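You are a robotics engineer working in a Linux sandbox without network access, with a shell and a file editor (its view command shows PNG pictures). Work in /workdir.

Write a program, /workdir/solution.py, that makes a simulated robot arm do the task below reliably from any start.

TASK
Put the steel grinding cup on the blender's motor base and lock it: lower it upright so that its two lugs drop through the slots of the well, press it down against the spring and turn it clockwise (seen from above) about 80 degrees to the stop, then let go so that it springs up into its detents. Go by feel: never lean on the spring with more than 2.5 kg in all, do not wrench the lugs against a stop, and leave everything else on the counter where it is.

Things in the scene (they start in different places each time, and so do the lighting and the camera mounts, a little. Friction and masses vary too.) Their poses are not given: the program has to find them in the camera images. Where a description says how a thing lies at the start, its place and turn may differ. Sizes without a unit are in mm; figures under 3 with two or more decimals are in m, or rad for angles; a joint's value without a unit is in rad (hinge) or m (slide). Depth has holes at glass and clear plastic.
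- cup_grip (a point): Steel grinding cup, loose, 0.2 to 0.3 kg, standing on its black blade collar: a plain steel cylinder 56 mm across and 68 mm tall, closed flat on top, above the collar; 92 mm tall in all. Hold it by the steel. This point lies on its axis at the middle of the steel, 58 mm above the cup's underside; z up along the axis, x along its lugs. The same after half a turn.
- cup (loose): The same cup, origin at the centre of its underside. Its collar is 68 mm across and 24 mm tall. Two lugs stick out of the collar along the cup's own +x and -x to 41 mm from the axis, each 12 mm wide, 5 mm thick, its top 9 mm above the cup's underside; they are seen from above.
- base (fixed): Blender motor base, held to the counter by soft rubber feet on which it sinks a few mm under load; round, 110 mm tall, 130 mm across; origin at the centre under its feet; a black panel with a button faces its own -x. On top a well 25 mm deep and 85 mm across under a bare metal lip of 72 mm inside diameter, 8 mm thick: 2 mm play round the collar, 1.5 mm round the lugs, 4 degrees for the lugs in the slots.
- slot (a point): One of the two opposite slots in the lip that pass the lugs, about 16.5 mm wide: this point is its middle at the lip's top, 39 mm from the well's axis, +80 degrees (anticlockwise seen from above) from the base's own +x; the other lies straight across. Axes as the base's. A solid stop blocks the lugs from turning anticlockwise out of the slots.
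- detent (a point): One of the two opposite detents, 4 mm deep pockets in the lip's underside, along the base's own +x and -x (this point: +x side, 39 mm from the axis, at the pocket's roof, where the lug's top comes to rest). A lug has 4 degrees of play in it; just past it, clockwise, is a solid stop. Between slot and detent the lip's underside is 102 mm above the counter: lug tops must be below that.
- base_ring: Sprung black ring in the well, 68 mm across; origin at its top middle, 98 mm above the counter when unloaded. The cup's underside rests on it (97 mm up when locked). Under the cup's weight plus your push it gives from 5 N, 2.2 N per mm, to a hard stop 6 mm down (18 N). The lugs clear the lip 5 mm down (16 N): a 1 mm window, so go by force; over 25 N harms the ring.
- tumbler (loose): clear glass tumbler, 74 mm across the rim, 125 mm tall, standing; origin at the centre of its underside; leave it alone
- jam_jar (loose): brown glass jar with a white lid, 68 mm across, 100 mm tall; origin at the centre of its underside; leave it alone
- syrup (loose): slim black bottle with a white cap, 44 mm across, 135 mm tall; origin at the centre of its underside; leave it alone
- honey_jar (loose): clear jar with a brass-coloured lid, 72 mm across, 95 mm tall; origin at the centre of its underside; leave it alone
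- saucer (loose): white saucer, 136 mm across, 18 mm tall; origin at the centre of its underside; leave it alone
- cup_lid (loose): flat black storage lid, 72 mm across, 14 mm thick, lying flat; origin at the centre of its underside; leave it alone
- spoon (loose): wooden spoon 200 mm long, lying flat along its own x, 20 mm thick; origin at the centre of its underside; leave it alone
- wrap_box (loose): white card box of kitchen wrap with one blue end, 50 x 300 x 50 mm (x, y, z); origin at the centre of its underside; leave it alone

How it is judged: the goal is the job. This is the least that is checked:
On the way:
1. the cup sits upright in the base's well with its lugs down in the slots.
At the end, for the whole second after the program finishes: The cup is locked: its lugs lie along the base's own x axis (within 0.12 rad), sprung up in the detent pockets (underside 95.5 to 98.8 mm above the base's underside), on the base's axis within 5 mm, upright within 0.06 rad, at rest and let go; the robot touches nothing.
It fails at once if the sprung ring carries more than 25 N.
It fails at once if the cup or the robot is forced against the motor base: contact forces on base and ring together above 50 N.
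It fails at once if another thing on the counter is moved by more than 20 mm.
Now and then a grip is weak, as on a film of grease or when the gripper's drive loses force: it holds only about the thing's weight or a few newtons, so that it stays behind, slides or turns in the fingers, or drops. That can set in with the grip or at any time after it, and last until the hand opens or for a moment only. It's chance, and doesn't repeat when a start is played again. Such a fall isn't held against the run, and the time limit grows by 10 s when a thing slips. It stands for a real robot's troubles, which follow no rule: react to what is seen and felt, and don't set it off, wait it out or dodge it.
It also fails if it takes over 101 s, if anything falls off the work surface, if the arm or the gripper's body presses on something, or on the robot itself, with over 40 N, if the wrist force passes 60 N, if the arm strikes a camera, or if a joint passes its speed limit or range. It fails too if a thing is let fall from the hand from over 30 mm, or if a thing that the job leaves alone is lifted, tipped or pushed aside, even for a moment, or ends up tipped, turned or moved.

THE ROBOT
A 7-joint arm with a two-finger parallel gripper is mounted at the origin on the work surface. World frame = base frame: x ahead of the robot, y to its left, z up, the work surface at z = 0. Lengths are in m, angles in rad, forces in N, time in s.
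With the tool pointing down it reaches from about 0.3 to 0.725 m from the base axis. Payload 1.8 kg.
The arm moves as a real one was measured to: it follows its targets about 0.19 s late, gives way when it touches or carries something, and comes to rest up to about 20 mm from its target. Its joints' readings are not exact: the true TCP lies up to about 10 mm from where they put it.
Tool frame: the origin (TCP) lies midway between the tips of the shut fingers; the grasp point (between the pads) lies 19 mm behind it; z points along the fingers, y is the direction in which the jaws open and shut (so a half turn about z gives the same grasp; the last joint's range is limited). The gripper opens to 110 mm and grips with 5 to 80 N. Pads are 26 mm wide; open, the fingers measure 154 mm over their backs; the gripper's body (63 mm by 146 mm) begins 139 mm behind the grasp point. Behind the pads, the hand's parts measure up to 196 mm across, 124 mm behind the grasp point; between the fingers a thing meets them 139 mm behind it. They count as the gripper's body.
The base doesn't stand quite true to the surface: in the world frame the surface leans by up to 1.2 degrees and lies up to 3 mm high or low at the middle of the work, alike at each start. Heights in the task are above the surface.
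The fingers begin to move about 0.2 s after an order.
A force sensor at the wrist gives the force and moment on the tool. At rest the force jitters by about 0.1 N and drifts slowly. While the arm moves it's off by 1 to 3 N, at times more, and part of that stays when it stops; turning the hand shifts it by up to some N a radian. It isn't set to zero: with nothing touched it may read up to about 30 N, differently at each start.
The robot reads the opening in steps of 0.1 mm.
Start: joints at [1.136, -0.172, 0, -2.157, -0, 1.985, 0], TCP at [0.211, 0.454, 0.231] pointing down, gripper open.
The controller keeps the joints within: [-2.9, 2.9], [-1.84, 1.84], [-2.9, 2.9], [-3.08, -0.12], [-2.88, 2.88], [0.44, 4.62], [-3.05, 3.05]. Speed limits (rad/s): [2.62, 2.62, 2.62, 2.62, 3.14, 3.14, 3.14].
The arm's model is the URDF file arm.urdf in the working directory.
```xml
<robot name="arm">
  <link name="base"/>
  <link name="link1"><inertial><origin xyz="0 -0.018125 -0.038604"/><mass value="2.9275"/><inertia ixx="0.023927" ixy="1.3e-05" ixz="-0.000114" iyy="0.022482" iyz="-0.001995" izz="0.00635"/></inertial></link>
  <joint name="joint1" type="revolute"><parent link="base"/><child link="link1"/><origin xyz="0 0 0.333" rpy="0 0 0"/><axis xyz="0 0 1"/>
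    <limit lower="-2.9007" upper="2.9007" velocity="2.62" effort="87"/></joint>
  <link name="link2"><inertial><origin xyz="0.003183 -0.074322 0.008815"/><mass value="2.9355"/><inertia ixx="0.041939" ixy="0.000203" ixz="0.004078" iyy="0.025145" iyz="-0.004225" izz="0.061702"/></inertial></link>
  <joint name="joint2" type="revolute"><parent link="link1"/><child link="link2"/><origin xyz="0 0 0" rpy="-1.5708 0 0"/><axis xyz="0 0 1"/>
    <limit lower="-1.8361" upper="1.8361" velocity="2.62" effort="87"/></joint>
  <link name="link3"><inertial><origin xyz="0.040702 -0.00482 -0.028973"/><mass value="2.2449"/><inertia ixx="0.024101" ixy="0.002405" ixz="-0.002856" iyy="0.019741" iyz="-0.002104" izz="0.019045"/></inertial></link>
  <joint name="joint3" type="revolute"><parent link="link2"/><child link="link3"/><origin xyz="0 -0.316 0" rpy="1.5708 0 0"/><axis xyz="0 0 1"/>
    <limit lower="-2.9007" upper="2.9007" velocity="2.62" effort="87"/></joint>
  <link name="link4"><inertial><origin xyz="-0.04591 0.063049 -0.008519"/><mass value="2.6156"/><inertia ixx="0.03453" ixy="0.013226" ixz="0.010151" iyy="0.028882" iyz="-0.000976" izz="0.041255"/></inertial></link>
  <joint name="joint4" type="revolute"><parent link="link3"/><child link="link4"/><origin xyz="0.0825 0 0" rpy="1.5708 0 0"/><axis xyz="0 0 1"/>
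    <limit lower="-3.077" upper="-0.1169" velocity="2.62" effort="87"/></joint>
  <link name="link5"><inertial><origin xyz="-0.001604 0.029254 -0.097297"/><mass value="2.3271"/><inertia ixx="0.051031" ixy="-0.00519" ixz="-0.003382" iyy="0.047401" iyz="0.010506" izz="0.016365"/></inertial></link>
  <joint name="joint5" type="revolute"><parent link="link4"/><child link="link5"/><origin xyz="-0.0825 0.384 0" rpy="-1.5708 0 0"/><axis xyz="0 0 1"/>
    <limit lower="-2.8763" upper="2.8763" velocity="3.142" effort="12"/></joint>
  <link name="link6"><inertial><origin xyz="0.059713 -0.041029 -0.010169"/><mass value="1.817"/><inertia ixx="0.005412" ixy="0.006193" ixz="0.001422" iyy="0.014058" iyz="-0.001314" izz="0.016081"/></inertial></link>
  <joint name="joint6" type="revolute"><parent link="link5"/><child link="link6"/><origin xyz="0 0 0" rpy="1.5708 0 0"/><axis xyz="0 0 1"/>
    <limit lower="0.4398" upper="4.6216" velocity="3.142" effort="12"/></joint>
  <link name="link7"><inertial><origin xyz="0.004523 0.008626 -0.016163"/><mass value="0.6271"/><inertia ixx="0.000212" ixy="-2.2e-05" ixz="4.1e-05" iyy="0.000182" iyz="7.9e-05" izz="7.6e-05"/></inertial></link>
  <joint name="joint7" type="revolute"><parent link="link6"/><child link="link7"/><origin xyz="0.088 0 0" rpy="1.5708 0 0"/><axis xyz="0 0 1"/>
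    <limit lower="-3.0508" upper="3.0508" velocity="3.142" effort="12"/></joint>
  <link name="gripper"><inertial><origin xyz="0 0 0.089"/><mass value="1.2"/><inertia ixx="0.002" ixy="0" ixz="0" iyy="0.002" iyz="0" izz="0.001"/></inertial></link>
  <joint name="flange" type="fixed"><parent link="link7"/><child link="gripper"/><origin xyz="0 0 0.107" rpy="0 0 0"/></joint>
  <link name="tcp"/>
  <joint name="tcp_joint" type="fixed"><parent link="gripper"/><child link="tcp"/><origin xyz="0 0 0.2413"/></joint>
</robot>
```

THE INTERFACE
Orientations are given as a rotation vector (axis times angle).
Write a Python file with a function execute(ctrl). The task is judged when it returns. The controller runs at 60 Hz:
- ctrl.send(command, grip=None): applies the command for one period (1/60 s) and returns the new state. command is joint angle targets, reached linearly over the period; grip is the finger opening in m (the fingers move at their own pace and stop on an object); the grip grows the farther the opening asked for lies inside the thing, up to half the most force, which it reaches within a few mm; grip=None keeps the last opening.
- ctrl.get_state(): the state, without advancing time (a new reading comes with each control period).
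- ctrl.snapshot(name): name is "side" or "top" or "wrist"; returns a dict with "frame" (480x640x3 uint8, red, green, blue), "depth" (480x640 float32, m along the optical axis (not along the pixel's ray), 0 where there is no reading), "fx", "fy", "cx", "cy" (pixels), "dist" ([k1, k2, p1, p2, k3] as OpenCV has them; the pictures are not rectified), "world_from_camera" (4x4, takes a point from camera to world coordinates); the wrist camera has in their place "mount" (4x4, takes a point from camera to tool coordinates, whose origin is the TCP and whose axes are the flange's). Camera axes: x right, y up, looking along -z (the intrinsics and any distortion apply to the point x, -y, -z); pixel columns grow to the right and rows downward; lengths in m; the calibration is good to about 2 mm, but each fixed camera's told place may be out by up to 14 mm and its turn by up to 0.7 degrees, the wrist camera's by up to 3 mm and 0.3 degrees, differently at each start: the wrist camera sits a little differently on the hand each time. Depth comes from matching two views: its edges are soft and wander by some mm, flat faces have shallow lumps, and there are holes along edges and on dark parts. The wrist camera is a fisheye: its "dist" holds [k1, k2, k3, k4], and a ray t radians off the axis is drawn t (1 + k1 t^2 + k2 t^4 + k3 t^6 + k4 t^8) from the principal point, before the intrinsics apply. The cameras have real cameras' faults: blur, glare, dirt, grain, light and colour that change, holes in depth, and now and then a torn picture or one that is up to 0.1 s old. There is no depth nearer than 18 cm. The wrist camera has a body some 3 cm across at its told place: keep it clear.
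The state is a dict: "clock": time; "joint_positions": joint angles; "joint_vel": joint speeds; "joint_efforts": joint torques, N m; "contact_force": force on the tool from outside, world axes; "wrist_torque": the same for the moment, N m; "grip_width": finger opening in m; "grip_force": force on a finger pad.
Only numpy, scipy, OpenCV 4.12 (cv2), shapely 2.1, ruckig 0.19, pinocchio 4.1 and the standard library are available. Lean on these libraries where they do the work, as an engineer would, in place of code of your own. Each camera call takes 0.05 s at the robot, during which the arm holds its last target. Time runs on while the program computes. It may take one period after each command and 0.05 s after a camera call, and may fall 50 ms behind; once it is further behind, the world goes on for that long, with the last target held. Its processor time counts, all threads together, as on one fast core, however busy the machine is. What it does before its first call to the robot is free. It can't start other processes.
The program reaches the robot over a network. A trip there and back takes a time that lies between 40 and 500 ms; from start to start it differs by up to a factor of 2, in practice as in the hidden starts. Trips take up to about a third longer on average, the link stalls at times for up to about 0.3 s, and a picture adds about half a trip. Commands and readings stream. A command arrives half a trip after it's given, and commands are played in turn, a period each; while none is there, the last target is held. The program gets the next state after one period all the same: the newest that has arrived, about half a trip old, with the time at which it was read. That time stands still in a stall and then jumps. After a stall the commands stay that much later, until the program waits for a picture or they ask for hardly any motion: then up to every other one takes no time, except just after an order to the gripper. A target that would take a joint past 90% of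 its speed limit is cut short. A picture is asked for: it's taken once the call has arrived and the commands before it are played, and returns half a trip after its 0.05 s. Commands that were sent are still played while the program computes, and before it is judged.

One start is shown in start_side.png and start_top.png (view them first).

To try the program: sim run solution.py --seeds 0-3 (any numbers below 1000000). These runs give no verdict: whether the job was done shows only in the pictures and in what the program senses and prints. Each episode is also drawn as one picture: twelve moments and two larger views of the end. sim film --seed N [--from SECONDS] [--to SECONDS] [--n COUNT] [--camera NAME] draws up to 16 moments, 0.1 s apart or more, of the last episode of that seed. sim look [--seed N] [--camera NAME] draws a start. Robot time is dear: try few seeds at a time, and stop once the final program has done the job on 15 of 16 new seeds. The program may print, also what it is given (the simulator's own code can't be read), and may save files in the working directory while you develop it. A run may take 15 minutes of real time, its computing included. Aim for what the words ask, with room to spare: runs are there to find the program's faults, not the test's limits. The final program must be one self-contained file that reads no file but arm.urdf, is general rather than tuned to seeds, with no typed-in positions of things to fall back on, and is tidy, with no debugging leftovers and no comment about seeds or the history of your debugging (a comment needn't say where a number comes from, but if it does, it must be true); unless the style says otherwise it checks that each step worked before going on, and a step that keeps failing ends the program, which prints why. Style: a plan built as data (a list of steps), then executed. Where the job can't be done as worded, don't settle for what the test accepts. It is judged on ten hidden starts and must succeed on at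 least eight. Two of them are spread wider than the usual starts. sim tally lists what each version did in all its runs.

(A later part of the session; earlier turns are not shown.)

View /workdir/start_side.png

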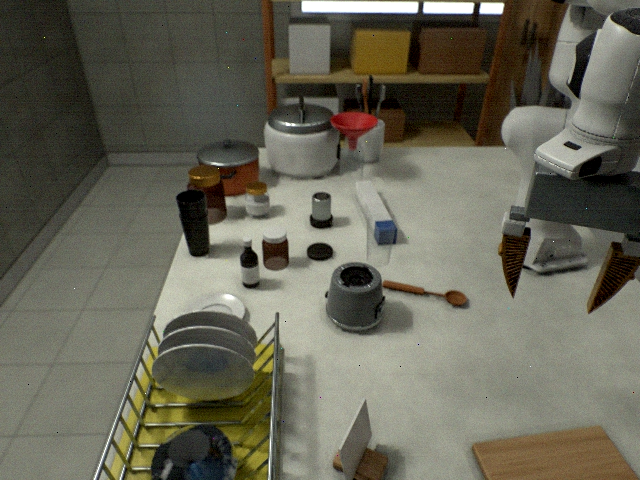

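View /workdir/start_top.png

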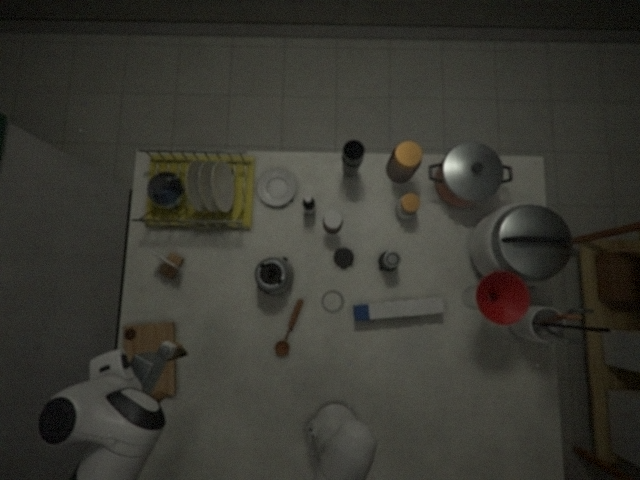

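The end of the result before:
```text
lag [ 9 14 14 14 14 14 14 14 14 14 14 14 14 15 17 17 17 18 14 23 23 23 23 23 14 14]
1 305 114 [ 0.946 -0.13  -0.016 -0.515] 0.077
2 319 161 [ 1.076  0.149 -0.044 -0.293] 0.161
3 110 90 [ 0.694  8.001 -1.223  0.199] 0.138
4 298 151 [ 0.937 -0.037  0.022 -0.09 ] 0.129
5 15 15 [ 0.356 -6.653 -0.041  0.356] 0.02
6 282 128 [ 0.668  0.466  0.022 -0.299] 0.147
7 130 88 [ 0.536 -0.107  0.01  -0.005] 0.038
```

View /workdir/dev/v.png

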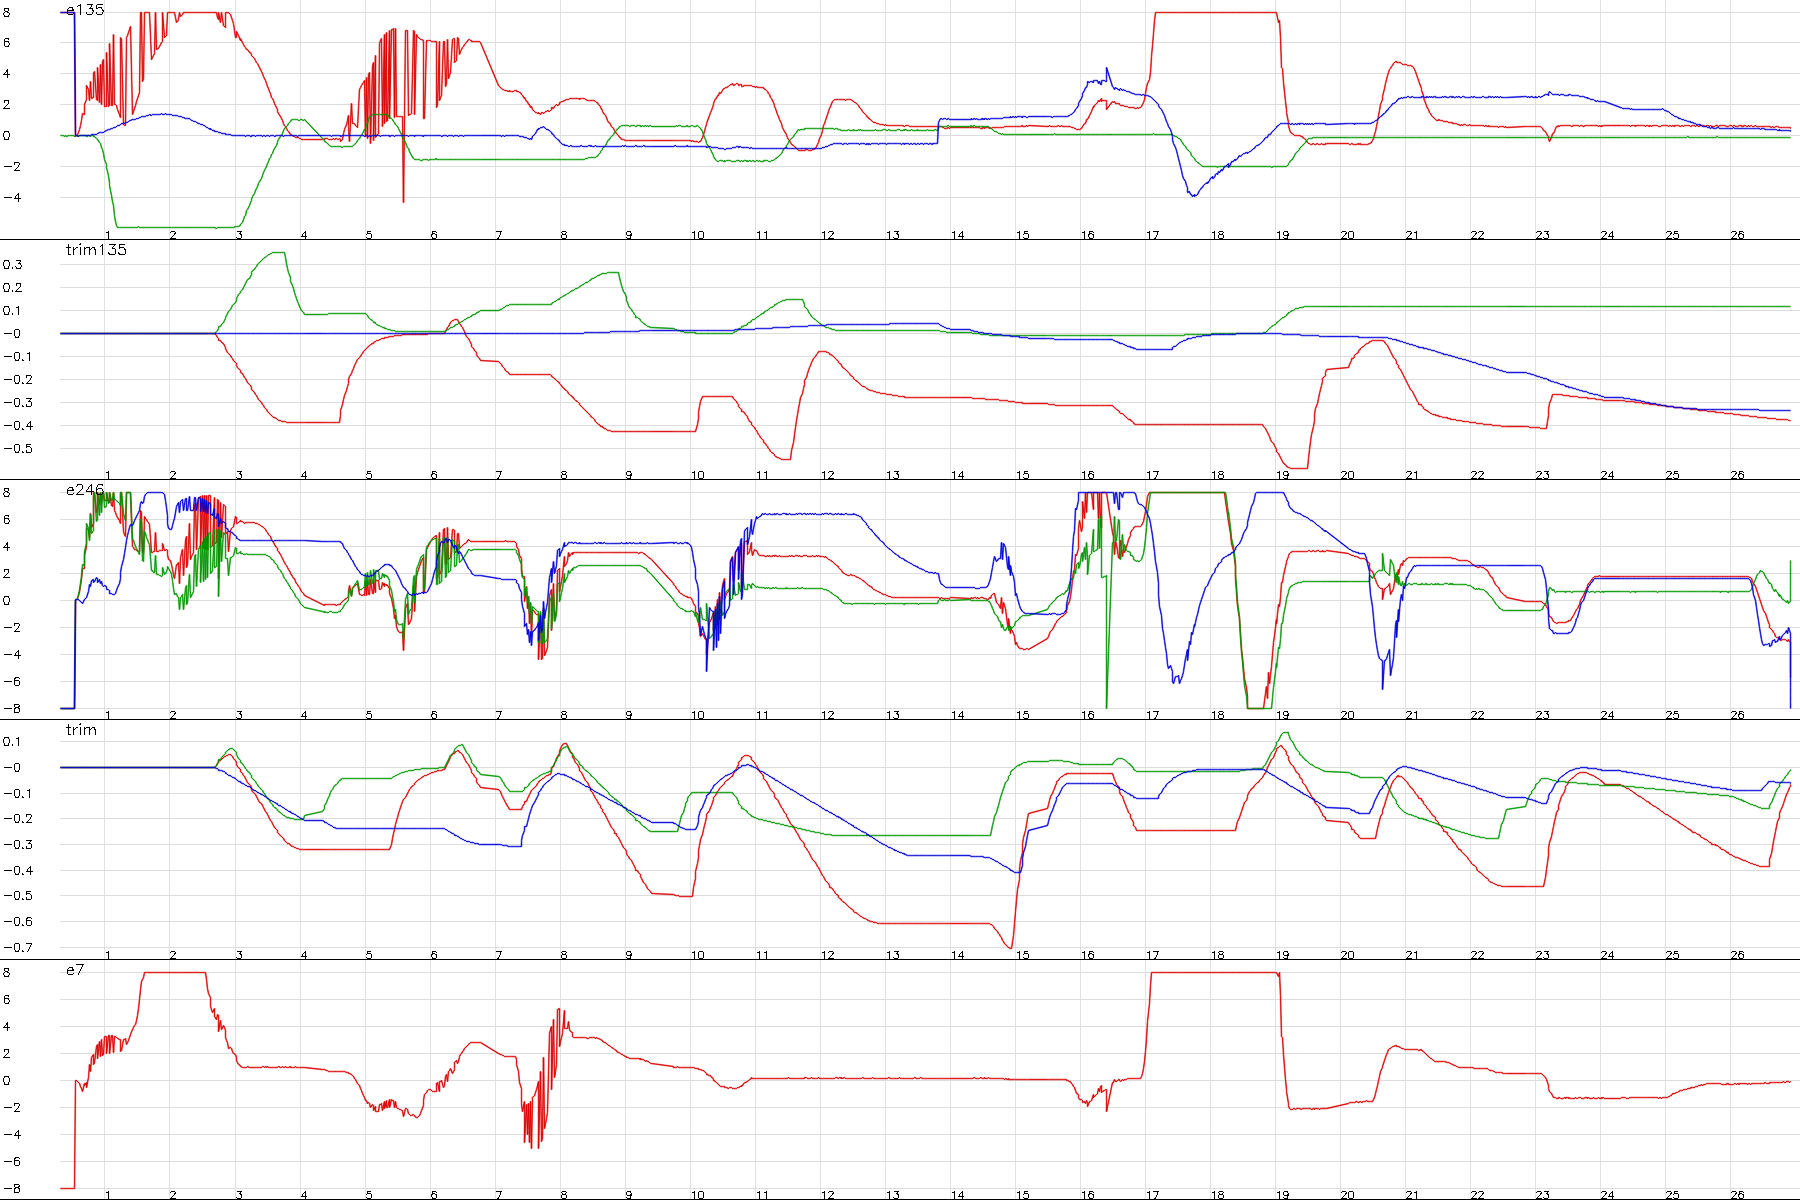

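```bash
cd /workdir && python3 - <<'E'
s=open('solution.py').read()
s=s[:s.index("# ---------------------------------------------------------------- the job")]
def rep(a,b):
    global s
    assert a in s,a
    s=s.replace(a,b)
rep("FRICTION = np.array([1.1, 1.1, 0.85, 0.92, 0.7, 0.63, 0.52])","FRICTION = np.array([0.93, 1.08, 0.8, 0.93, 0.75, 0.68, 0.53])\n    BIAS = np.array([-0.45, -0.3, 0.1, -0.09, -0.1, -0.28, 0.])")
rep("DELAY = 13 ","DELAY = 14 ")
rep("(self.trim + self.FRICTION","(self.BIAS + self.trim + self.FRICTION")
rep("    The drives' figures agree with the joint torques recorded in free motion.","    The drives' figures were matched to recordings of the arm in free motion.")
rep("LUG_REACH, LUG_WIDTH, LUG_BOTTOM, LUG_TOP = 0.041, 0.012, 0.004, 0.009","LUG_WIDTH, LUG_BOTTOM, LUG_TOP = 0.012, 0.004, 0.009")
rep("MARK_RADII = 0.0157, 0.0207     # the dark ring on its top, as the camera shows it","""# As the wrist camera shows them: the dark ring on its top, the steel's foot, a lug's flat end.
MARK_RADII, FOOT_RADIUS, LUG_REACH = (0.0157, 0.0207), 0.0272, 0.0406""")
rep("circle_edge(STEEL_RADIUS, COLLAR_HEIGHT","circle_edge(FOOT_RADIUS, COLLAR_HEIGHT")
rep("LUG_EDGE = side_edges(np.linspace(0.0362, 0.040, 8), LUG_WIDTH / 2, (LUG_BOTTOM + LUG_TOP) / 2)",
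"""LUG_EDGE = np.vstack([side_edges(np.linspace(0.0362, 0.040, 8), LUG_WIDTH / 2, (LUG_BOTTOM + LUG_TOP) / 2)]
                     + [np.r_[s * LUG_REACH, y, LUG_BOTTOM, s, 0, 0]
                        for s in (-1, 1) for y in np.linspace(-0.0045, 0.0045, 7)])""")
rep('''STOP_TORQUE = 0.25              # rise in twisting moment that means a stop
''','''GIVE = 0.0005                   # about how far ring, feet and arm yield, m per N
CREEP, TURN_SPEED = 0.06, 0.5   # rad/s where a stop may come, and where none can
STOP_RISE = 0.2                 # N m above the sliding friction that mean a stop
TWIST_LIMIT = 0.65              # N m at which any turn ends
''')
rep('''    """A step's check failed; `resume` names the step to go on from, if not the usual one."""

    def __init__(self, reason, resume=None):
        super().__init__(reason)
        self.resume = resume
''','''    """A step's check failed; the message says why."""
''')
a=s.index("def holding_discs");b=s.index("def fit_counter")
s=s[:a]+'''def lug_discs(cup):
    return np.array([[*apply(cup, np.array([s * 0.036, 0, LUG_BOTTOM])), 0.009] for s in (-1, 1)])


def finger_discs(hand):
    return np.array([[*apply(hand, np.array([0, s * 0.036, z])), 0.018]
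                     for s in (-1, 1) for z in (0, 0.02, 0.04, 0.06)])


'''+s[b:]
a=s.index("def find_cup_top");b=s.index("def find_lugs")
s=s[:a]+'''def find_cup_top(view, around, span=0.045, heights=(0.,)):
    """The pose of the cup from the mark on its top, near `around` and at one of the heights above it.

    Its turn and tilt are left as given.
    """
    inner, outer = MARK_RADII
    bands = [(0.009, inner - 0.001, 1), (inner + 0.001, outer - 0.001, 0), (outer + 0.001, 0.0245, 1)]
    top, match = max((find_rings(view, around @ frame(z=CUP_HEIGHT + z), bands, span) for z in heights),
                     key=lambda found: found[1])
    if match > 0.45:
        cup, (mark,) = fit_edges(view, top @ frame(z=-CUP_HEIGHT), [MARK_EDGE], [0.003, 0.003, 0.01, 0, 0, 0])
        if mark > 0.55:
            return cup
    raise StepFailed("the cup's top is not seen there")


def fit_cup(view, cup, hand, spread):
    """Refine the pose of a cup below the hand from its mark, its foot and, if its turn is sought, its lugs."""
    body, fingers = cup_discs(cup), finger_discs(hand)
    above_foot = body[body[:, 2] > cup[2, 3] + 1.2 * COLLAR_HEIGHT] - [0, 0, 0, 0.0022]
    edges = [MARK_EDGE, unhidden(view, cup, COLLAR_EDGE, np.vstack([above_foot, fingers]))]
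    if spread[3]:
        edges.append(unhidden(view, cup, LUG_EDGE, np.vstack([body, fingers])))
    cup, found = fit_edges(view, cup, edges, spread)
    print("   cup fit", np.round(found, 2), np.round(coordinates(between(hand, cup)) * 1e3, 1))  # DEV
    if min(found) < 0.4:
        raise StepFailed("the cup's outline does not fit")
    return cup


'''+s[b:]
rep('''def apply(T, points):''','''def wrist_angle(hand):
    """About where the last joint stands for this hand pose; it grows as the hand turns clockwise."""
    return wrap(np.arctan2(hand[1, 3], hand[0, 3]) - yaw_of(hand))


def apply(T, points):''')
rep('''        goal = coordinates(T)
        bearing = np.arctan2(goal[1], goal[0])
        goal[3] = bearing + wrap(goal[3] - bearing)
''','''        goal = coordinates(T)
        goal[3] = np.arctan2(goal[1], goal[0]) - wrist_angle(T)
''')
s+='''# ---------------------------------------------------------------- the job

class Job:
    """The steps of the plan, the ways to recover from their failures, and what they have found out."""

    def __init__(self, arm):
        self.arm = arm
        self.home = arm.hand()
        self.base_blob = self.cup_blobs = self.obstacles = None
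        self.ground = frame()           # a frame in the counter's plane
        self.well = None                # the well's pose
        self.cup = None                 # the cup's pose where it last stood
        self.held = None                # the cup's pose in the hand
        self.rest = None                # the wrist's reading with the cup hanging free
        self.turned = 0.                # how far the cup has been turned out of the slots, at most
        self.doubt = 0.                 # by how much less it may have turned
        self.drag = None                # the moment it takes to keep it turning

    def see(self, measure, camera="wrist"):
        """Measure something in a picture, taking another if that fails."""
        for _ in range(2):
            try:
                return measure(self.arm.look(camera))
            except StepFailed as failure:
                print("   retake:", failure)  # DEV
                self.arm.wait(0.1, mode="contact")
        return measure(self.arm.look(camera))

    def hand_for(self, cup):
        return cup @ np.linalg.inv(self.held)

    def rise(self):
        hand = frame(*self.arm.goal)
        height = between(self.ground, hand)[2, 3]
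        self.arm.move(hand @ frame(z=max(TRAVEL_HEIGHT - height, 0.)))

    # Finding things

    def survey(self):
        def measure(view):
            blobs, self.obstacles = survey_counter(view)
            self.base_blob = min(blobs, key=unlike_base, default=None)
            self.cup_blobs = sorted((b for b in blobs if unlike_cup(b) < 8), key=unlike_cup)
            if not self.cup_blobs or (self.well is None and unlike_base(self.base_blob) > 8):
                raise StepFailed("the top camera does not show both cup and base")
        self.see(measure, "top")

    def hover(self, position):
        """Bring the wrist camera straight above a position."""
        bearing = np.arctan2(position[1], position[0])
        reach = np.clip(np.hypot(*position[:2]) - 0.067, 0.3, 0.72)
        self.arm.move(frame(*polar(bearing, reach, 0, TRAVEL_HEIGHT + position[2] - 0.1), bearing))
        self.arm.settle(0.005)

    def find_ground(self, view, position):
        _, points, valid = view.cloud(step=6)
        near = valid & (np.linalg.norm(points[..., :2] - position[:2], axis=2) < 0.22)
        self.ground = on_counter(fit_counter(points[near]), position)
        return self.ground

    def locate_well(self):
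        if self.well is None:
            position = self.base_blob.centre
            self.hover(position)
            self.well = self.see(lambda view: find_well(
                view, self.find_ground(view, position) @ frame(z=BASE_HEIGHT - 0.001)))

    def locate_cup(self):
        position = self.cup_blobs[0].centre
        self.hover(position)
        self.cup = self.see(lambda view: find_lugs(view, find_cup_top(view, self.find_ground(view, position))))
        self.choose_grasp(self.obstacles + np.r_[self.cup[:2, 3] - position[:2], 0])

    def choose_grasp(self, obstacles):
        """Take the grasp that clears the neighbours and leaves a lug in the wrist camera's sight."""
        distance = np.linalg.norm(obstacles[:, :2] - self.cup[:2, 3], axis=1)
        obstacles = obstacles[(distance > 0.05) & (distance < 0.16)]

        def cost(grasp):
            cup, held = grasp
            hand = cup @ np.linalg.inv(held)
            cramped, wrist = max(0.03 - hand_clearance(obstacles, hand), 0), wrist_angle(hand)
            return cramped / 0.008 + abs(yaw_of(held)) + 0.2 * abs(wrist + 0.6) + 9 * (abs(wrist) > 2.5)

        self.cup, self.held = min(((self.cup @ frame(yaw=half_turn), frame(z=-GRASP_HEIGHT, yaw=offset * DEG))
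                                   for half_turn in (0, np.pi) for offset in range(-50, 51, 10)), key=cost)
        print("   grasp", yaw_of(self.held) / DEG, hand_clearance(obstacles, self.hand_for(self.cup)), self.cup[:3, 3], self.well[:3, 3])  # DEV

    # Picking up

    def reach_for_cup(self):
        arm = self.arm
        arm.move(self.hand_for(self.cup @ frame(z=0.105)), grip=OPENING)
        arm.settle(0.003)
        self.cup = self.see(lambda view: fit_cup(view, find_cup_top(view, self.cup, span=0.02), arm.hand(),
                                                 [0.002, 0.002, 0.001, 0.08, 0, 0]))
        arm.move(self.hand_for(self.cup), speed=0.12)
        arm.settle(0.0012, patience=1.5)
        if np.linalg.norm(between(self.cup, arm.hand() @ self.held)[:3, 3]) > 0.006:
            raise StepFailed("the hand does not get down to the cup")

    def holds_cup(self):
        return abs(self.arm.state["grip_width"] - 2 * STEEL_RADIUS) < 0.009

    def close_hand(self):
        """Close gently on the steel, then squeeze."""
        arm = self.arm
        for opening in np.linspace(OPENING, 2 * STEEL_RADIUS - 0.006, 24):
            arm.tick(opening, "contact")
        arm.wait(0.6, SQUEEZE, "contact")
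        for _ in range(60):
            if self.holds_cup() and arm.state["grip_force"] > 20:
                break
            arm.tick(mode="contact")
        if not self.holds_cup():
            raise StepFailed(f"the fingers closed to {arm.state['grip_width'] * 1e3:.0f} mm, not on the steel")

    def open_hand(self):
        arm = self.arm
        arm.payload = 0.
        for _ in range(120):
            arm.tick(OPENING, "contact")
            if arm.state["grip_width"] > OPENING - 0.004:
                return
        raise StepFailed("the fingers do not open")

    def measure_held(self, view, lugs=False):
        """Update the cup's pose in the hand; returns how far it has slid there."""
        hand = self.arm.hand()
        cup = find_cup_top(view, hand @ self.held, span=0.015, heights=(0., -0.012, -0.024, 0.012))
        cup = fit_cup(view, cup, hand, [0.002, 0.002, 0.003, 0.05 * lugs, 0.003, 0.01])
        before, self.held = self.held, between(hand, cup)
        return np.linalg.norm(between(before, self.held)[:3, 3])

    def grasp(self):
        self.close_hand()
        self.see(lambda view: self.measure_held(view, lugs=True))

    def lift(self):
        arm = self.arm
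        arm.payload = 2.4
        arm.move(frame(*arm.goal) @ frame(z=0.02), speed=0.1)
        arm.settle(0.005)
        if not self.holds_cup() or self.see(lambda view: self.measure_held(view, lugs=True)) > 0.003:
            raise StepFailed("the cup slips in the fingers")
        self.rise()

    # Seating

    def sight_well(self, view):
        """Measure the held cup and the well in one picture; returns how far the cup has slid."""
        if not self.holds_cup():
            raise StepFailed("the cup has dropped")
        slid = self.measure_held(view)
        hand = self.arm.hand()
        cup = hand @ self.held
        discs = np.vstack([cup_discs(cup), lug_discs(cup), finger_discs(hand)])
        edges = [unhidden(view, self.well, edge, discs) for edge in (LIP_EDGE, SLOT_EDGE)]
        well, (lip, _) = fit_edges(view, self.well, edges, [0.003, 0.003, 0, 0.01, 0, 0], (0.005, 0.002, 0.001))
        print("   well fit", [len(e) for e in edges], round(lip, 2), np.round(coordinates(between(self.well, well)) * 1e3, 1))  # DEV
        if lip < 0.5:
            raise StepFailed("the lip is not seen past the cup")
        self.well = well
        return slid

    def carry(self):
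        arm = self.arm
        if abs(wrap(wrist_angle(self.hand_for(self.well)) + LOCK_ANGLE / 2)) > np.pi / 2:
            self.well = self.well @ frame(yaw=np.pi)
        above = self.hand_for(self.well @ frame(z=TRAVEL_HEIGHT - GRASP_HEIGHT - BASE_HEIGHT))
        for _ in arm.path(arm.aim(above), 0.3, 1.3):
            arm.tick()
        arm.settle(0.005)
        self.see(self.sight_well)

    def line_up(self):
        arm = self.arm
        arm.move(self.hand_for(self.well @ frame(z=0.01)), speed=0.1)
        arm.settle(0.002, patience=1.)
        self.see(self.sight_well)
        arm.move(self.hand_for(self.well @ frame(z=0.005)), speed=0.02)
        arm.settle(0.0007, patience=1.5)

    def load(self, periods=6):
        """The force that carries the cup from below, and the moment that resists turning it clockwise."""
        return (self.arm.wrench(periods) - self.rest)[[2, 5]]

    def cup_depth(self):
        """How far the cup's underside is below the lip's top, if it has not moved in the hand."""
        return -between(self.well, self.arm.hand() @ self.held)[2, 3]

    def lower_to(self, cup, speed):
        """Lower the cup towards a pose until something carries it."""
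        arm = self.arm
        arm.wait(0.2)
        self.rest = arm.wrench(12)
        for _ in arm.path(arm.aim(self.hand_for(cup)), speed, 0.1):
            arm.tick(mode="down")
            if self.load()[0] > 3.5:
                break
        arm.wait(0.35, mode="contact")

    def wiggle(self):
        """Circle and rock the cup, resting lightly on the lip, until it drops in."""
        arm, centre = self.arm, self.arm.goal.copy()
        for t in np.arange(0, 5, DT):
            size = min(t / 2, 1)
            arm.goal[:2] = centre[:2] + polar(4 * t, 0.004 * size)[:2]
            arm.goal[3] = centre[3] + 5 * DEG * size * np.sin(1.5 * t)
            arm.tick(mode="contact")
            if self.cup_depth() > SEAT_DEPTH - 0.003:
                break
        goal = arm.aim(arm.hand())
        goal[[2, 4, 5]] = centre[[2, 4, 5]]
        for _ in arm.path(goal, 0.02, 0.2):
            arm.tick(mode="contact")
        arm.wait(0.3, mode="contact")

    def insert(self):
        self.lower_to(self.well @ frame(z=-SEAT_DEPTH - 0.008), 0.012)
        print("   touch", self.load().round(2), np.round(coordinates(between(self.well, self.arm.hand() @ self.held)) * 1e3, 1))  # DEV
        if self.cup_depth() < SEAT_DEPTH - 0.003:
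            self.wiggle()
        self.see(self.measure_held)
        if self.cup_depth() < SEAT_DEPTH - 0.004:
            raise StepFailed("the cup stands on the lip")
        self.turned = -yaw_of(between(self.well, self.arm.hand() @ self.held))
        self.doubt = 0.

    # Locking

    def lean_on(self, force, slack=0.8):
        """One period of bringing the ring's load to `force`. Returns whether it is there."""
        arm = self.arm
        short = force - self.load()[0]
        there = abs(short) < slack
        if arm.fresh and not there:
            step = np.sign(short) * np.clip(abs(short), 2., 9.) * DT
            arm.push += 0.7 * step
            arm.goal[:3] -= self.well[:3, 2] * GIVE * step
        arm.tick(mode="contact")
        return there

    def check_grip(self):
        """Fail if the hand is lower than its load explains."""
        force = self.load()[0]
        ring = np.clip((force - 5) / 2200, 0.005 * (self.turned > 4 * DEG), RING_TRAVEL)
        if self.cup_depth() > SEAT_DEPTH + ring + 0.0002 * force + 0.007:
            raise StepFailed("the cup slides in the fingers")

    def press(self):
        if abs(self.held[2, 3] + GRASP_HEIGHT) > 0.008:
            raise StepFailed("the cup has slid in the fingers")
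        steady = 0
        for _ in range(480):
            steady = steady + self.arm.fresh if self.lean_on(PRESS_FORCE) else 0
            self.check_grip()
            if steady > 20:
                print("   load", self.load().round(2), round(self.cup_depth() * 1e3, 1), round(self.arm.push, 1))  # DEV
                return
        raise StepFailed("the load on the ring does not settle")

    def twist(self, until, speed, limit):
        """Turn the pressed cup clockwise to an angle; ends early, returning True, if the moment passes the limit.

        Turning shifts the force reading, so the push is left alone unless the reading strays far.
        """
        arm, rate, acceleration = self.arm, 0., 1.5
        while until - self.turned > 1e-4:
            if arm.fresh:
                rate = min(rate + acceleration * DT, speed, np.sqrt(2 * acceleration * (until - self.turned)))
                step = min(rate * DT, until - self.turned)
                arm.goal = arm.aim(self.hand_for(frame(*arm.goal) @ self.held @ frame(yaw=-step)))
                self.turned += step
            self.lean_on(PRESS_FORCE, slack=2.3)
            force, moment = self.load()
            if force < PRESS_FORCE - 7:
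                self.doubt += rate + 3 * DEG
                raise StepFailed("the cup gives way in the fingers")
            self.check_grip()
            if moment > limit:
                return True
        return False

    def turn(self):
        """Creep out of the slots, turn briskly, and creep up to the stop."""
        near_stop = LOCK_ANGLE - 7 * DEG
        limit = TWIST_LIMIT if self.drag is None else min(self.drag + 1.5 * STOP_RISE, TWIST_LIMIT)
        stopped = self.twist(self.turned + 10 * DEG, CREEP, limit)
        if not stopped and self.turned < near_stop:
            stopped = (self.twist(near_stop, TURN_SPEED, TWIST_LIMIT + 0.15)
                       or self.twist(near_stop + 2.5 * DEG, CREEP, TWIST_LIMIT))
        if not stopped:
            self.drag = self.load(30)[1]
            stopped = self.twist(min(LOCK_ANGLE + 15 * DEG + self.doubt, self.turned + 90 * DEG), CREEP,
                                 min(self.drag + STOP_RISE, TWIST_LIMIT + 0.1))
        print("   stop", stopped, self.drag, round(self.turned / DEG, 1), self.load().round(2))  # DEV
        if not stopped:
            self.doubt = self.turned
            raise StepFailed("no stop is felt: the cup turns in the fingers")
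        self.untwist()
        if self.turned < near_stop - 3 * DEG:
            raise StepFailed(f"the lugs catch after {self.turned / DEG:.0f} degrees")

    def untwist(self):
        """Take the lugs' pressure off whatever they have met."""
        arm = self.arm
        goal = arm.goal.copy()
        goal[3] = arm.aim(arm.hand())[3] + 1.5 * DEG
        self.turned -= goal[3] - arm.goal[3]
        for _ in arm.path(goal, 0.01, 0.15):
            arm.tick(mode="contact")

    def let_go(self):
        """Ease off, so that the ring lifts the cup and the arm does not lunge, and open the hand."""
        arm = self.arm
        for _ in range(300):
            if self.load()[0] < 5.5:
                break
            self.lean_on(0.)
        self.stop_pushing()
        self.open_hand()

    def stop_pushing(self):
        arm = self.arm
        arm.push = 0.
        goal = arm.goal.copy()
        goal[2] = max(goal[2], arm.hand()[2, 3])
        for _ in arm.path(goal, 0.05, 0.1):
            arm.tick(mode="contact")

    def release(self):
        self.let_go()
        self.arm.move(frame(*self.arm.goal) @ frame(z=0.075), speed=0.15)
        self.arm.settle(0.005)

    def inspect(self):
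        """Sprung up in the detents, the cup's top is 79 mm above the lip; held down by the lip, 75 mm."""
        def measure(view):
            cup = find_cup_top(view, self.well @ frame(z=-SEAT_DEPTH), span=0.015)
            _, points, valid = view.cloud(step=2)
            x, y, z = apply(np.linalg.inv(cup), points[valid]).T
            radius = np.hypot(x, y)
            top = z[(radius < 0.02) & (np.abs(z - CUP_HEIGHT) < 0.012)]
            rim = z[(np.abs(radius - 0.045) < 0.004) & (np.abs(z - SEAT_DEPTH) < 0.012)]
            if min(len(top), len(rim)) < 30:
                raise StepFailed("there is too little depth on the cup and the lip")
            height = np.median(top) - np.median(rim)
            print(f"         the cup's top is {height * 1e3:.1f} mm above the lip")
            if not 0.0772 < height < 0.083:
                raise StepFailed("the cup has not sprung up into the detents")
        self.see(measure)

    # Recovering: each of these returns the name of the step to go on with

    def survey_again(self):
        self.rise()
        self.arm.move(self.home, speed=0.4)
        self.arm.settle(0.01)
        return "survey"

    def try_next_cup(self):
        self.cup_blobs.pop(0)
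        return "locate cup" if self.cup_blobs else self.survey_again()

    def look_for_cup(self):
        """With the cup out of the hand: look on the base, else on the counter."""
        self.open_hand()
        self.rise()
        self.hover(self.well[:3, 3] + [0, 0, 0.04])
        try:
            cup = find_cup_top(self.arm.look(), self.well, span=0.03, heights=(-SEAT_DEPTH, 0.))
        except StepFailed:
            return self.survey_again()
        if between(self.well, cup)[2, 3] < 0.004 - SEAT_DEPTH:
            self.held = frame(z=-GRASP_HEIGHT)
            self.turned = self.doubt = 0.
            self.arm.move(self.hand_for(cup @ frame(z=0.07)))
            return self.grip_anew()
        self.cup = self.see(lambda view: find_lugs(view, cup))
        self.choose_grasp(np.empty((0, 3)))
        return "reach for cup"

    def back_off(self):
        self.open_hand()
        self.rise()
        if np.linalg.norm(between(self.well, self.cup)[:2, 3]) < 0.04:
            return self.look_for_cup()
        self.cup_blobs = [self.cup_blobs[0]._replace(centre=apply(self.cup, np.array([0, 0, CUP_HEIGHT])))]
        return "locate cup"

    def set_down(self):
        """Put the cup back where it stood, and let go."""
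        if self.holds_cup():
            self.lower_to(self.cup @ frame(z=-0.004), 0.025)
            self.stop_pushing()
        return self.back_off()

    def approach_anew(self):
        if not self.holds_cup():
            return self.look_for_cup()
        self.stop_pushing()
        self.rise()
        self.arm.settle(0.005)
        try:
            self.see(lambda view: self.measure_held(view))
            return "carry"
        except StepFailed:
            if not self.holds_cup():
                return self.look_for_cup()
        self.arm.move(self.hand_for(self.cup @ frame(z=TRAVEL_HEIGHT - GRASP_HEIGHT)))
        self.arm.move(self.hand_for(self.cup @ frame(z=0.04)))
        return self.set_down()

    def grip_anew(self):
        """With the cup in the well: let go of it and take it again at the right height."""
        arm = self.arm
        if self.holds_cup():
            if self.load()[0] < PRESS_FORCE - 5:
                self.stop_pushing()
            self.let_go()
        self.held = frame(z=-GRASP_HEIGHT)
        cup = on_counter(self.well, self.well[:3, 3], -SEAT_DEPTH - 0.002)
        cup = cup @ frame(yaw=yaw_of(between(cup, frame(*arm.goal))))
        cup = cup @ frame(yaw=max(wrist_angle(cup) - 1.2, 0))
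        arm.move(self.hand_for(cup), speed=0.08)
        arm.settle(0.002, patience=1.)
        cup = self.see(lambda view: find_cup_top(view, cup, span=0.015))
        arm.move(self.hand_for(cup), speed=0.03)
        arm.settle(0.001, patience=1.)
        arm.wait(0.2)
        self.rest = arm.wrench(12) - [0, 0, CUP_WEIGHT, 0, 0, 0]
        self.close_hand()
        arm.payload = CUP_WEIGHT
        self.see(self.measure_held)
        return "press"


# ---------------------------------------------------------------- the plan

Step = namedtuple("Step", "name action recovery tries")

PLAN = [
    Step("survey", Job.survey, Job.survey_again, 2),
    Step("locate well", Job.locate_well, Job.survey_again, 3),
    Step("locate cup", Job.locate_cup, Job.try_next_cup, 5),
    Step("reach for cup", Job.reach_for_cup, Job.back_off, 3),
    Step("grasp", Job.grasp, Job.back_off, 3),
    Step("lift", Job.lift, Job.set_down, 4),
    Step("carry", Job.carry, Job.approach_anew, 4),
    Step("line up", Job.line_up, Job.approach_anew, 4),
    Step("insert", Job.insert, Job.approach_anew, 4),
    Step("press", Job.press, Job.grip_anew, 4),
    Step("turn", Job.turn, Job.grip_anew, 4),
    Step("release", Job.release, Job.grip_anew, 2),
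    Step("inspect", Job.inspect, Job.grip_anew, 3),
]


def run_plan(job):
    """Run the steps in turn; after a failure, recover and go on from the step that the recovery names."""
    names = [step.name for step in PLAN]
    failures = Counter()
    index = 0
    while index < len(PLAN):
        step = PLAN[index]
        print(f"{job.arm.clock:5.1f} s  {step.name}")
        try:
            step.action(job)
            index += 1
        except StepFailed as failure:
            print(f"{job.arm.clock:5.1f} s  {step.name} failed: {failure}")
            failures[step.name] += 1
            if failures[step.name] >= step.tries:
                raise StepFailed(f"'{step.name}' failed {step.tries} times, last because {failure}")
            index = names.index(step.recovery(job))


def execute(ctrl):
    job = Job(Arm(ctrl))
    try:
        run_plan(job)
        print("The cup is locked.")
    except StepFailed as failure:
        job.stop_pushing()
        print(f"Giving up: {failure}.")
'''
rep("arm.payload = 2.4","arm.payload = CUP_WEIGHT")
rep("CUP_HEIGHT, STEEL_RADIUS = 0.092, 0.028","CUP_HEIGHT, STEEL_RADIUS, CUP_WEIGHT = 0.092, 0.028, 2.45")
rep('"""The counter, the things standing on it within reach, and obstacle points (x, y, z)."""','"""The things standing on the counter within reach, and points that the hand must keep clear of."""')
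rep("return counter, blobs, np.vstack","return blobs, np.vstack")
rep("""        for _ in arm.path(arm.aim(above), 0.3, 1.3):
            arm.tick()
""","        arm.move(above)\n")
rep("TRAVEL_HEIGHT + position[2] - 0.1)","max(TRAVEL_HEIGHT, position[2] + 0.09))")
rep("[0, 0, 0.04])","[0, 0, 0.06])")
open('solution.py','w').write(s)
E
time bash dev/run.sh 1-4
```

```text
seed 1: ran (38.9 s, 0.28 s of it while the program computed)
  peaks (forces smoothed over 0.04 s; joint_speed as a share of its limit): {'wrist_N': 17.48, 'joint_speed': 0.39}
  printed:
      0.0 s  survey
      0.2 s  locate well
      2.7 s  locate cup
       grasp 0.0 0.1110347434402595 [ 0.57469912 -0.25499081  0.00419219] [0.46177598 0.10523096 0.11555705]
      5.0 s  reach for cup
       cup fit [1. 1. 1.] [ 1.20e+00  1.00e-01 -1.54e+02 -3.60e+00 -1.50e+00 -1.40e+00]
      8.8 s  grasp
       cup fit [0.99 0.98 1.  ] [  1.5   1.3 -49.3   8.2  -0.5  -0.9]
     10.1 s  lift
       cup fit [0.99 0.98 1.  ] [  1.5   1.3 -49.3  10.   -1.   -1. ]
     12.4 s  carry
       cup fit [0.98 0.96] [  1.8   1.4 -49.3  10.    0.8  -3.5]
       well fit [35, 12] 1.0 [-0.6 -0.2  0.  -0.   0.   0. ]
     14.9 s  line up
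       cup fit [0.98 0.94] [  1.7   1.6 -49.4  10.    2.4  -3.4]
       well fit [34, 9] 1.0 [ 0.9  0.5  0.  -2.6  0.   0. ]
     17.1 s  insert
       touch [4.87 0.01] [ -0.    0.  -11.3  -0.4  -0.5  -0.9]
       cup fit [0.98 0.94] [  1.7   1.7 -49.3  10.    3.7  -3.2]
     19.8 s  press
       load [19.14  0.02] 19.5 13.9
     23.6 s  turn
       stop True 0.29854754316401866 83.8 [19.06  0.5 ]
     32.9 s  release
     37.2 s  inspect
             the cup's top is 80.2 mm above the lip
    The cup is locked.
    LOG 84944
seed 2: ran (41.62 s, 0.18 s of it while the program computed)
  peaks (forces smoothed over 0.04 s; joint_speed as a share of its limit): {'wrist_N': 16.61, 'joint_speed': 0.35}
  printed:
      0.0 s  survey
      0.1 s  locate well
      3.5 s  locate cup
       grasp 0.0 1.0 [0.45888144 0.28021328 0.00933557] [ 0.62298845 -0.16441602  0.11244   ]
      6.0 s  reach for cup
       cup fit [1.   0.98 1.  ] [  -1.4    2.7 -154.     5.3   -0.6   -0.2]
      9.3 s  grasp
       cup fit [0.96 0.94 1.  ] [ -1.7  -1.3 -49.8  -6.3   2.   -0.9]
     10.5 s  lift
       cup fit [0.97 0.96 1.  ] [ -1.7  -1.2 -49.8  -9.3   3.6  -0.6]
     12.8 s  carry
       cup fit [0.99 1.  ] [ -1.2  -0.8 -49.7  -9.3   5.9  -4.8]
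       well fit [36, 14] 1.0 [ 1.5 -2.4  0.  -3.1  0.   0. ]
     15.6 s  line up
       cup fit [0.99 0.98] [ -1.1  -0.8 -49.7  -9.3   6.8  -6.5]
       well fit [27, 8] 1.0 [ 0.7  0.7  0.  -0.8  0.   0. ]
     18.3 s  insert
       touch [5.15 0.01] [ -0.2   0.4 -10.8   0.2  -0.6  -0.6]
       cup fit [0.99 0.96] [ -1.   -0.7 -49.7  -9.3   7.8  -8. ]
     21.4 s  press
       load [ 1.914e+01 -1.000e-02] 19.0 13.3
     25.3 s  turn
       stop True 0.3153053036299486 85.0 [18.74  0.53]
     35.0 s  release
     39.8 s  inspect
             the cup's top is 80.2 mm above the lip
    The cup is locked.
    LOG 66916
seed 3: ran (41.67 s, 0.25 s of it while the program computed)
  peaks (forces smoothed over 0.04 s; joint_speed as a share of its limit): {'wrist_N': 16.53, 'joint_speed': 0.53}
  printed:
      0.0 s  survey
      0.2 s  locate well
      3.7 s  locate cup
       grasp 0.0 0.11028326022763647 [0.563171   0.21504975 0.0104134 ] [ 0.62617205 -0.18826527  0.11485895]
      6.2 s  reach for cup
       cup fit [1. 1. 1.] [  -0.6    2.2 -153.7   -1.3    0.5   -0.2]
      9.4 s  grasp
       cup fit [0.98 0.96 1.  ] [ -0.9  -0.7 -49.7   6.4   1.6  -0.6]
     10.7 s  lift
       cup fit [0.98 0.94 1.  ] [ -1.   -0.5 -49.8   4.    2.9   0.3]
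     13.1 s  carry
       cup fit [0.97 0.96] [ -0.6  -0.7 -49.8   4.    0.6  -2.2]
       well fit [32, 11] 1.0 [ 1.3 -1.3  0.  -1.3  0.   0. ]
     15.8 s  line up
       cup fit [0.98 0.98] [ -0.6  -0.8 -49.8   4.   -1.3  -2.8]
       well fit [20, 7] 1.0 [ 0.9 -0.4  0.  -4.3  0.   0. ]
     19.0 s  insert
       touch [5.23 0.01] [  0.2   0.4 -11.7  -0.8  -0.   -0.4]
       cup fit [0.97 0.96] [ -0.5  -0.9 -49.7   4.   -2.4  -3.7]
     21.8 s  press
       load [19.24  0.02] 20.2 14.7
     25.9 s  turn
       stop True 0.25862632305389194 83.8 [18.94  0.47]
     35.3 s  release
     39.9 s  inspect
             the cup's top is 80.2 mm above the lip
    The cup is locked.
    LOG 22642
seed 4: ran (39.42 s, 0.23 s of it while the program computed)
  peaks (forces smoothed over 0.04 s; joint_speed as a share of its limit): {'wrist_N': 17.17, 'joint_speed': 0.38}
  printed:
      0.0 s  survey
      0.1 s  locate well
      3.4 s  locate cup
       grasp 40.0 0.02920200964276 [0.62722761 0.07771821 0.00580018] [ 0.60752171 -0.14205257  0.11243672]
      5.9 s  reach for cup
       cup fit [1. 1. 1.] [-7.000e-01  1.400e+00 -1.540e+02  7.091e+02  7.000e-01  3.000e-01]
      9.4 s  grasp
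       cup fit [1.   0.98 1.  ] [-1.400e+00 -8.000e-01 -4.980e+01  7.063e+02  7.000e-01 -7.000e-01]
     10.6 s  lift
       cup fit [1.   0.98 1.  ] [-1.400e+00 -8.000e-01 -4.980e+01  7.068e+02  5.000e-01 -7.000e-01]
     13.0 s  carry
       cup fit [1.   0.98] [-1.300e+00 -7.000e-01 -4.980e+01  7.068e+02  9.000e-01 -1.000e+00]
       well fit [31, 7] 1.0 [ 1.6  0.2  0.  -3.2  0.   0. ]
     15.2 s  line up
       cup fit [1.   0.98] [-1.300e+00 -7.000e-01 -4.980e+01  7.068e+02  1.200e+00 -5.000e-01]
       well fit [33, 7] 1.0 [ 0.4  0.6  0.  -2.9  0.   0. ]
     17.2 s  insert
       touch [ 4.69 -0.01] [  0.2   0.3 -12.2  -0.1   0.1  -1. ]
       cup fit [1.   0.98] [-1.500e+00 -7.000e-01 -4.980e+01  7.068e+02  1.000e+00  7.000e-01]
     20.0 s  press
       load [19.18 -0.  ] 20.9 14.4
     24.1 s  turn
       stop True 0.29041216226132927 82.6 [19.25  0.5 ]
     32.9 s  release
     37.6 s  inspect
             the cup's top is 79.8 mm above the lip
    The cup is locked.
    LOG 92561
seed 1 drawn, picture: /workdir/pics/film_10_1.png
seed 2 drawn, picture: /workdir/pics/film_10_2.png
seed 3 drawn, picture: /workdir/pics/film_10_3.png
seed 4 drawn, picture: /workdir/pics/film_10_4.png
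4 run

real	1m2.350s
user	0m0.030s
sys	0m0.020s
```

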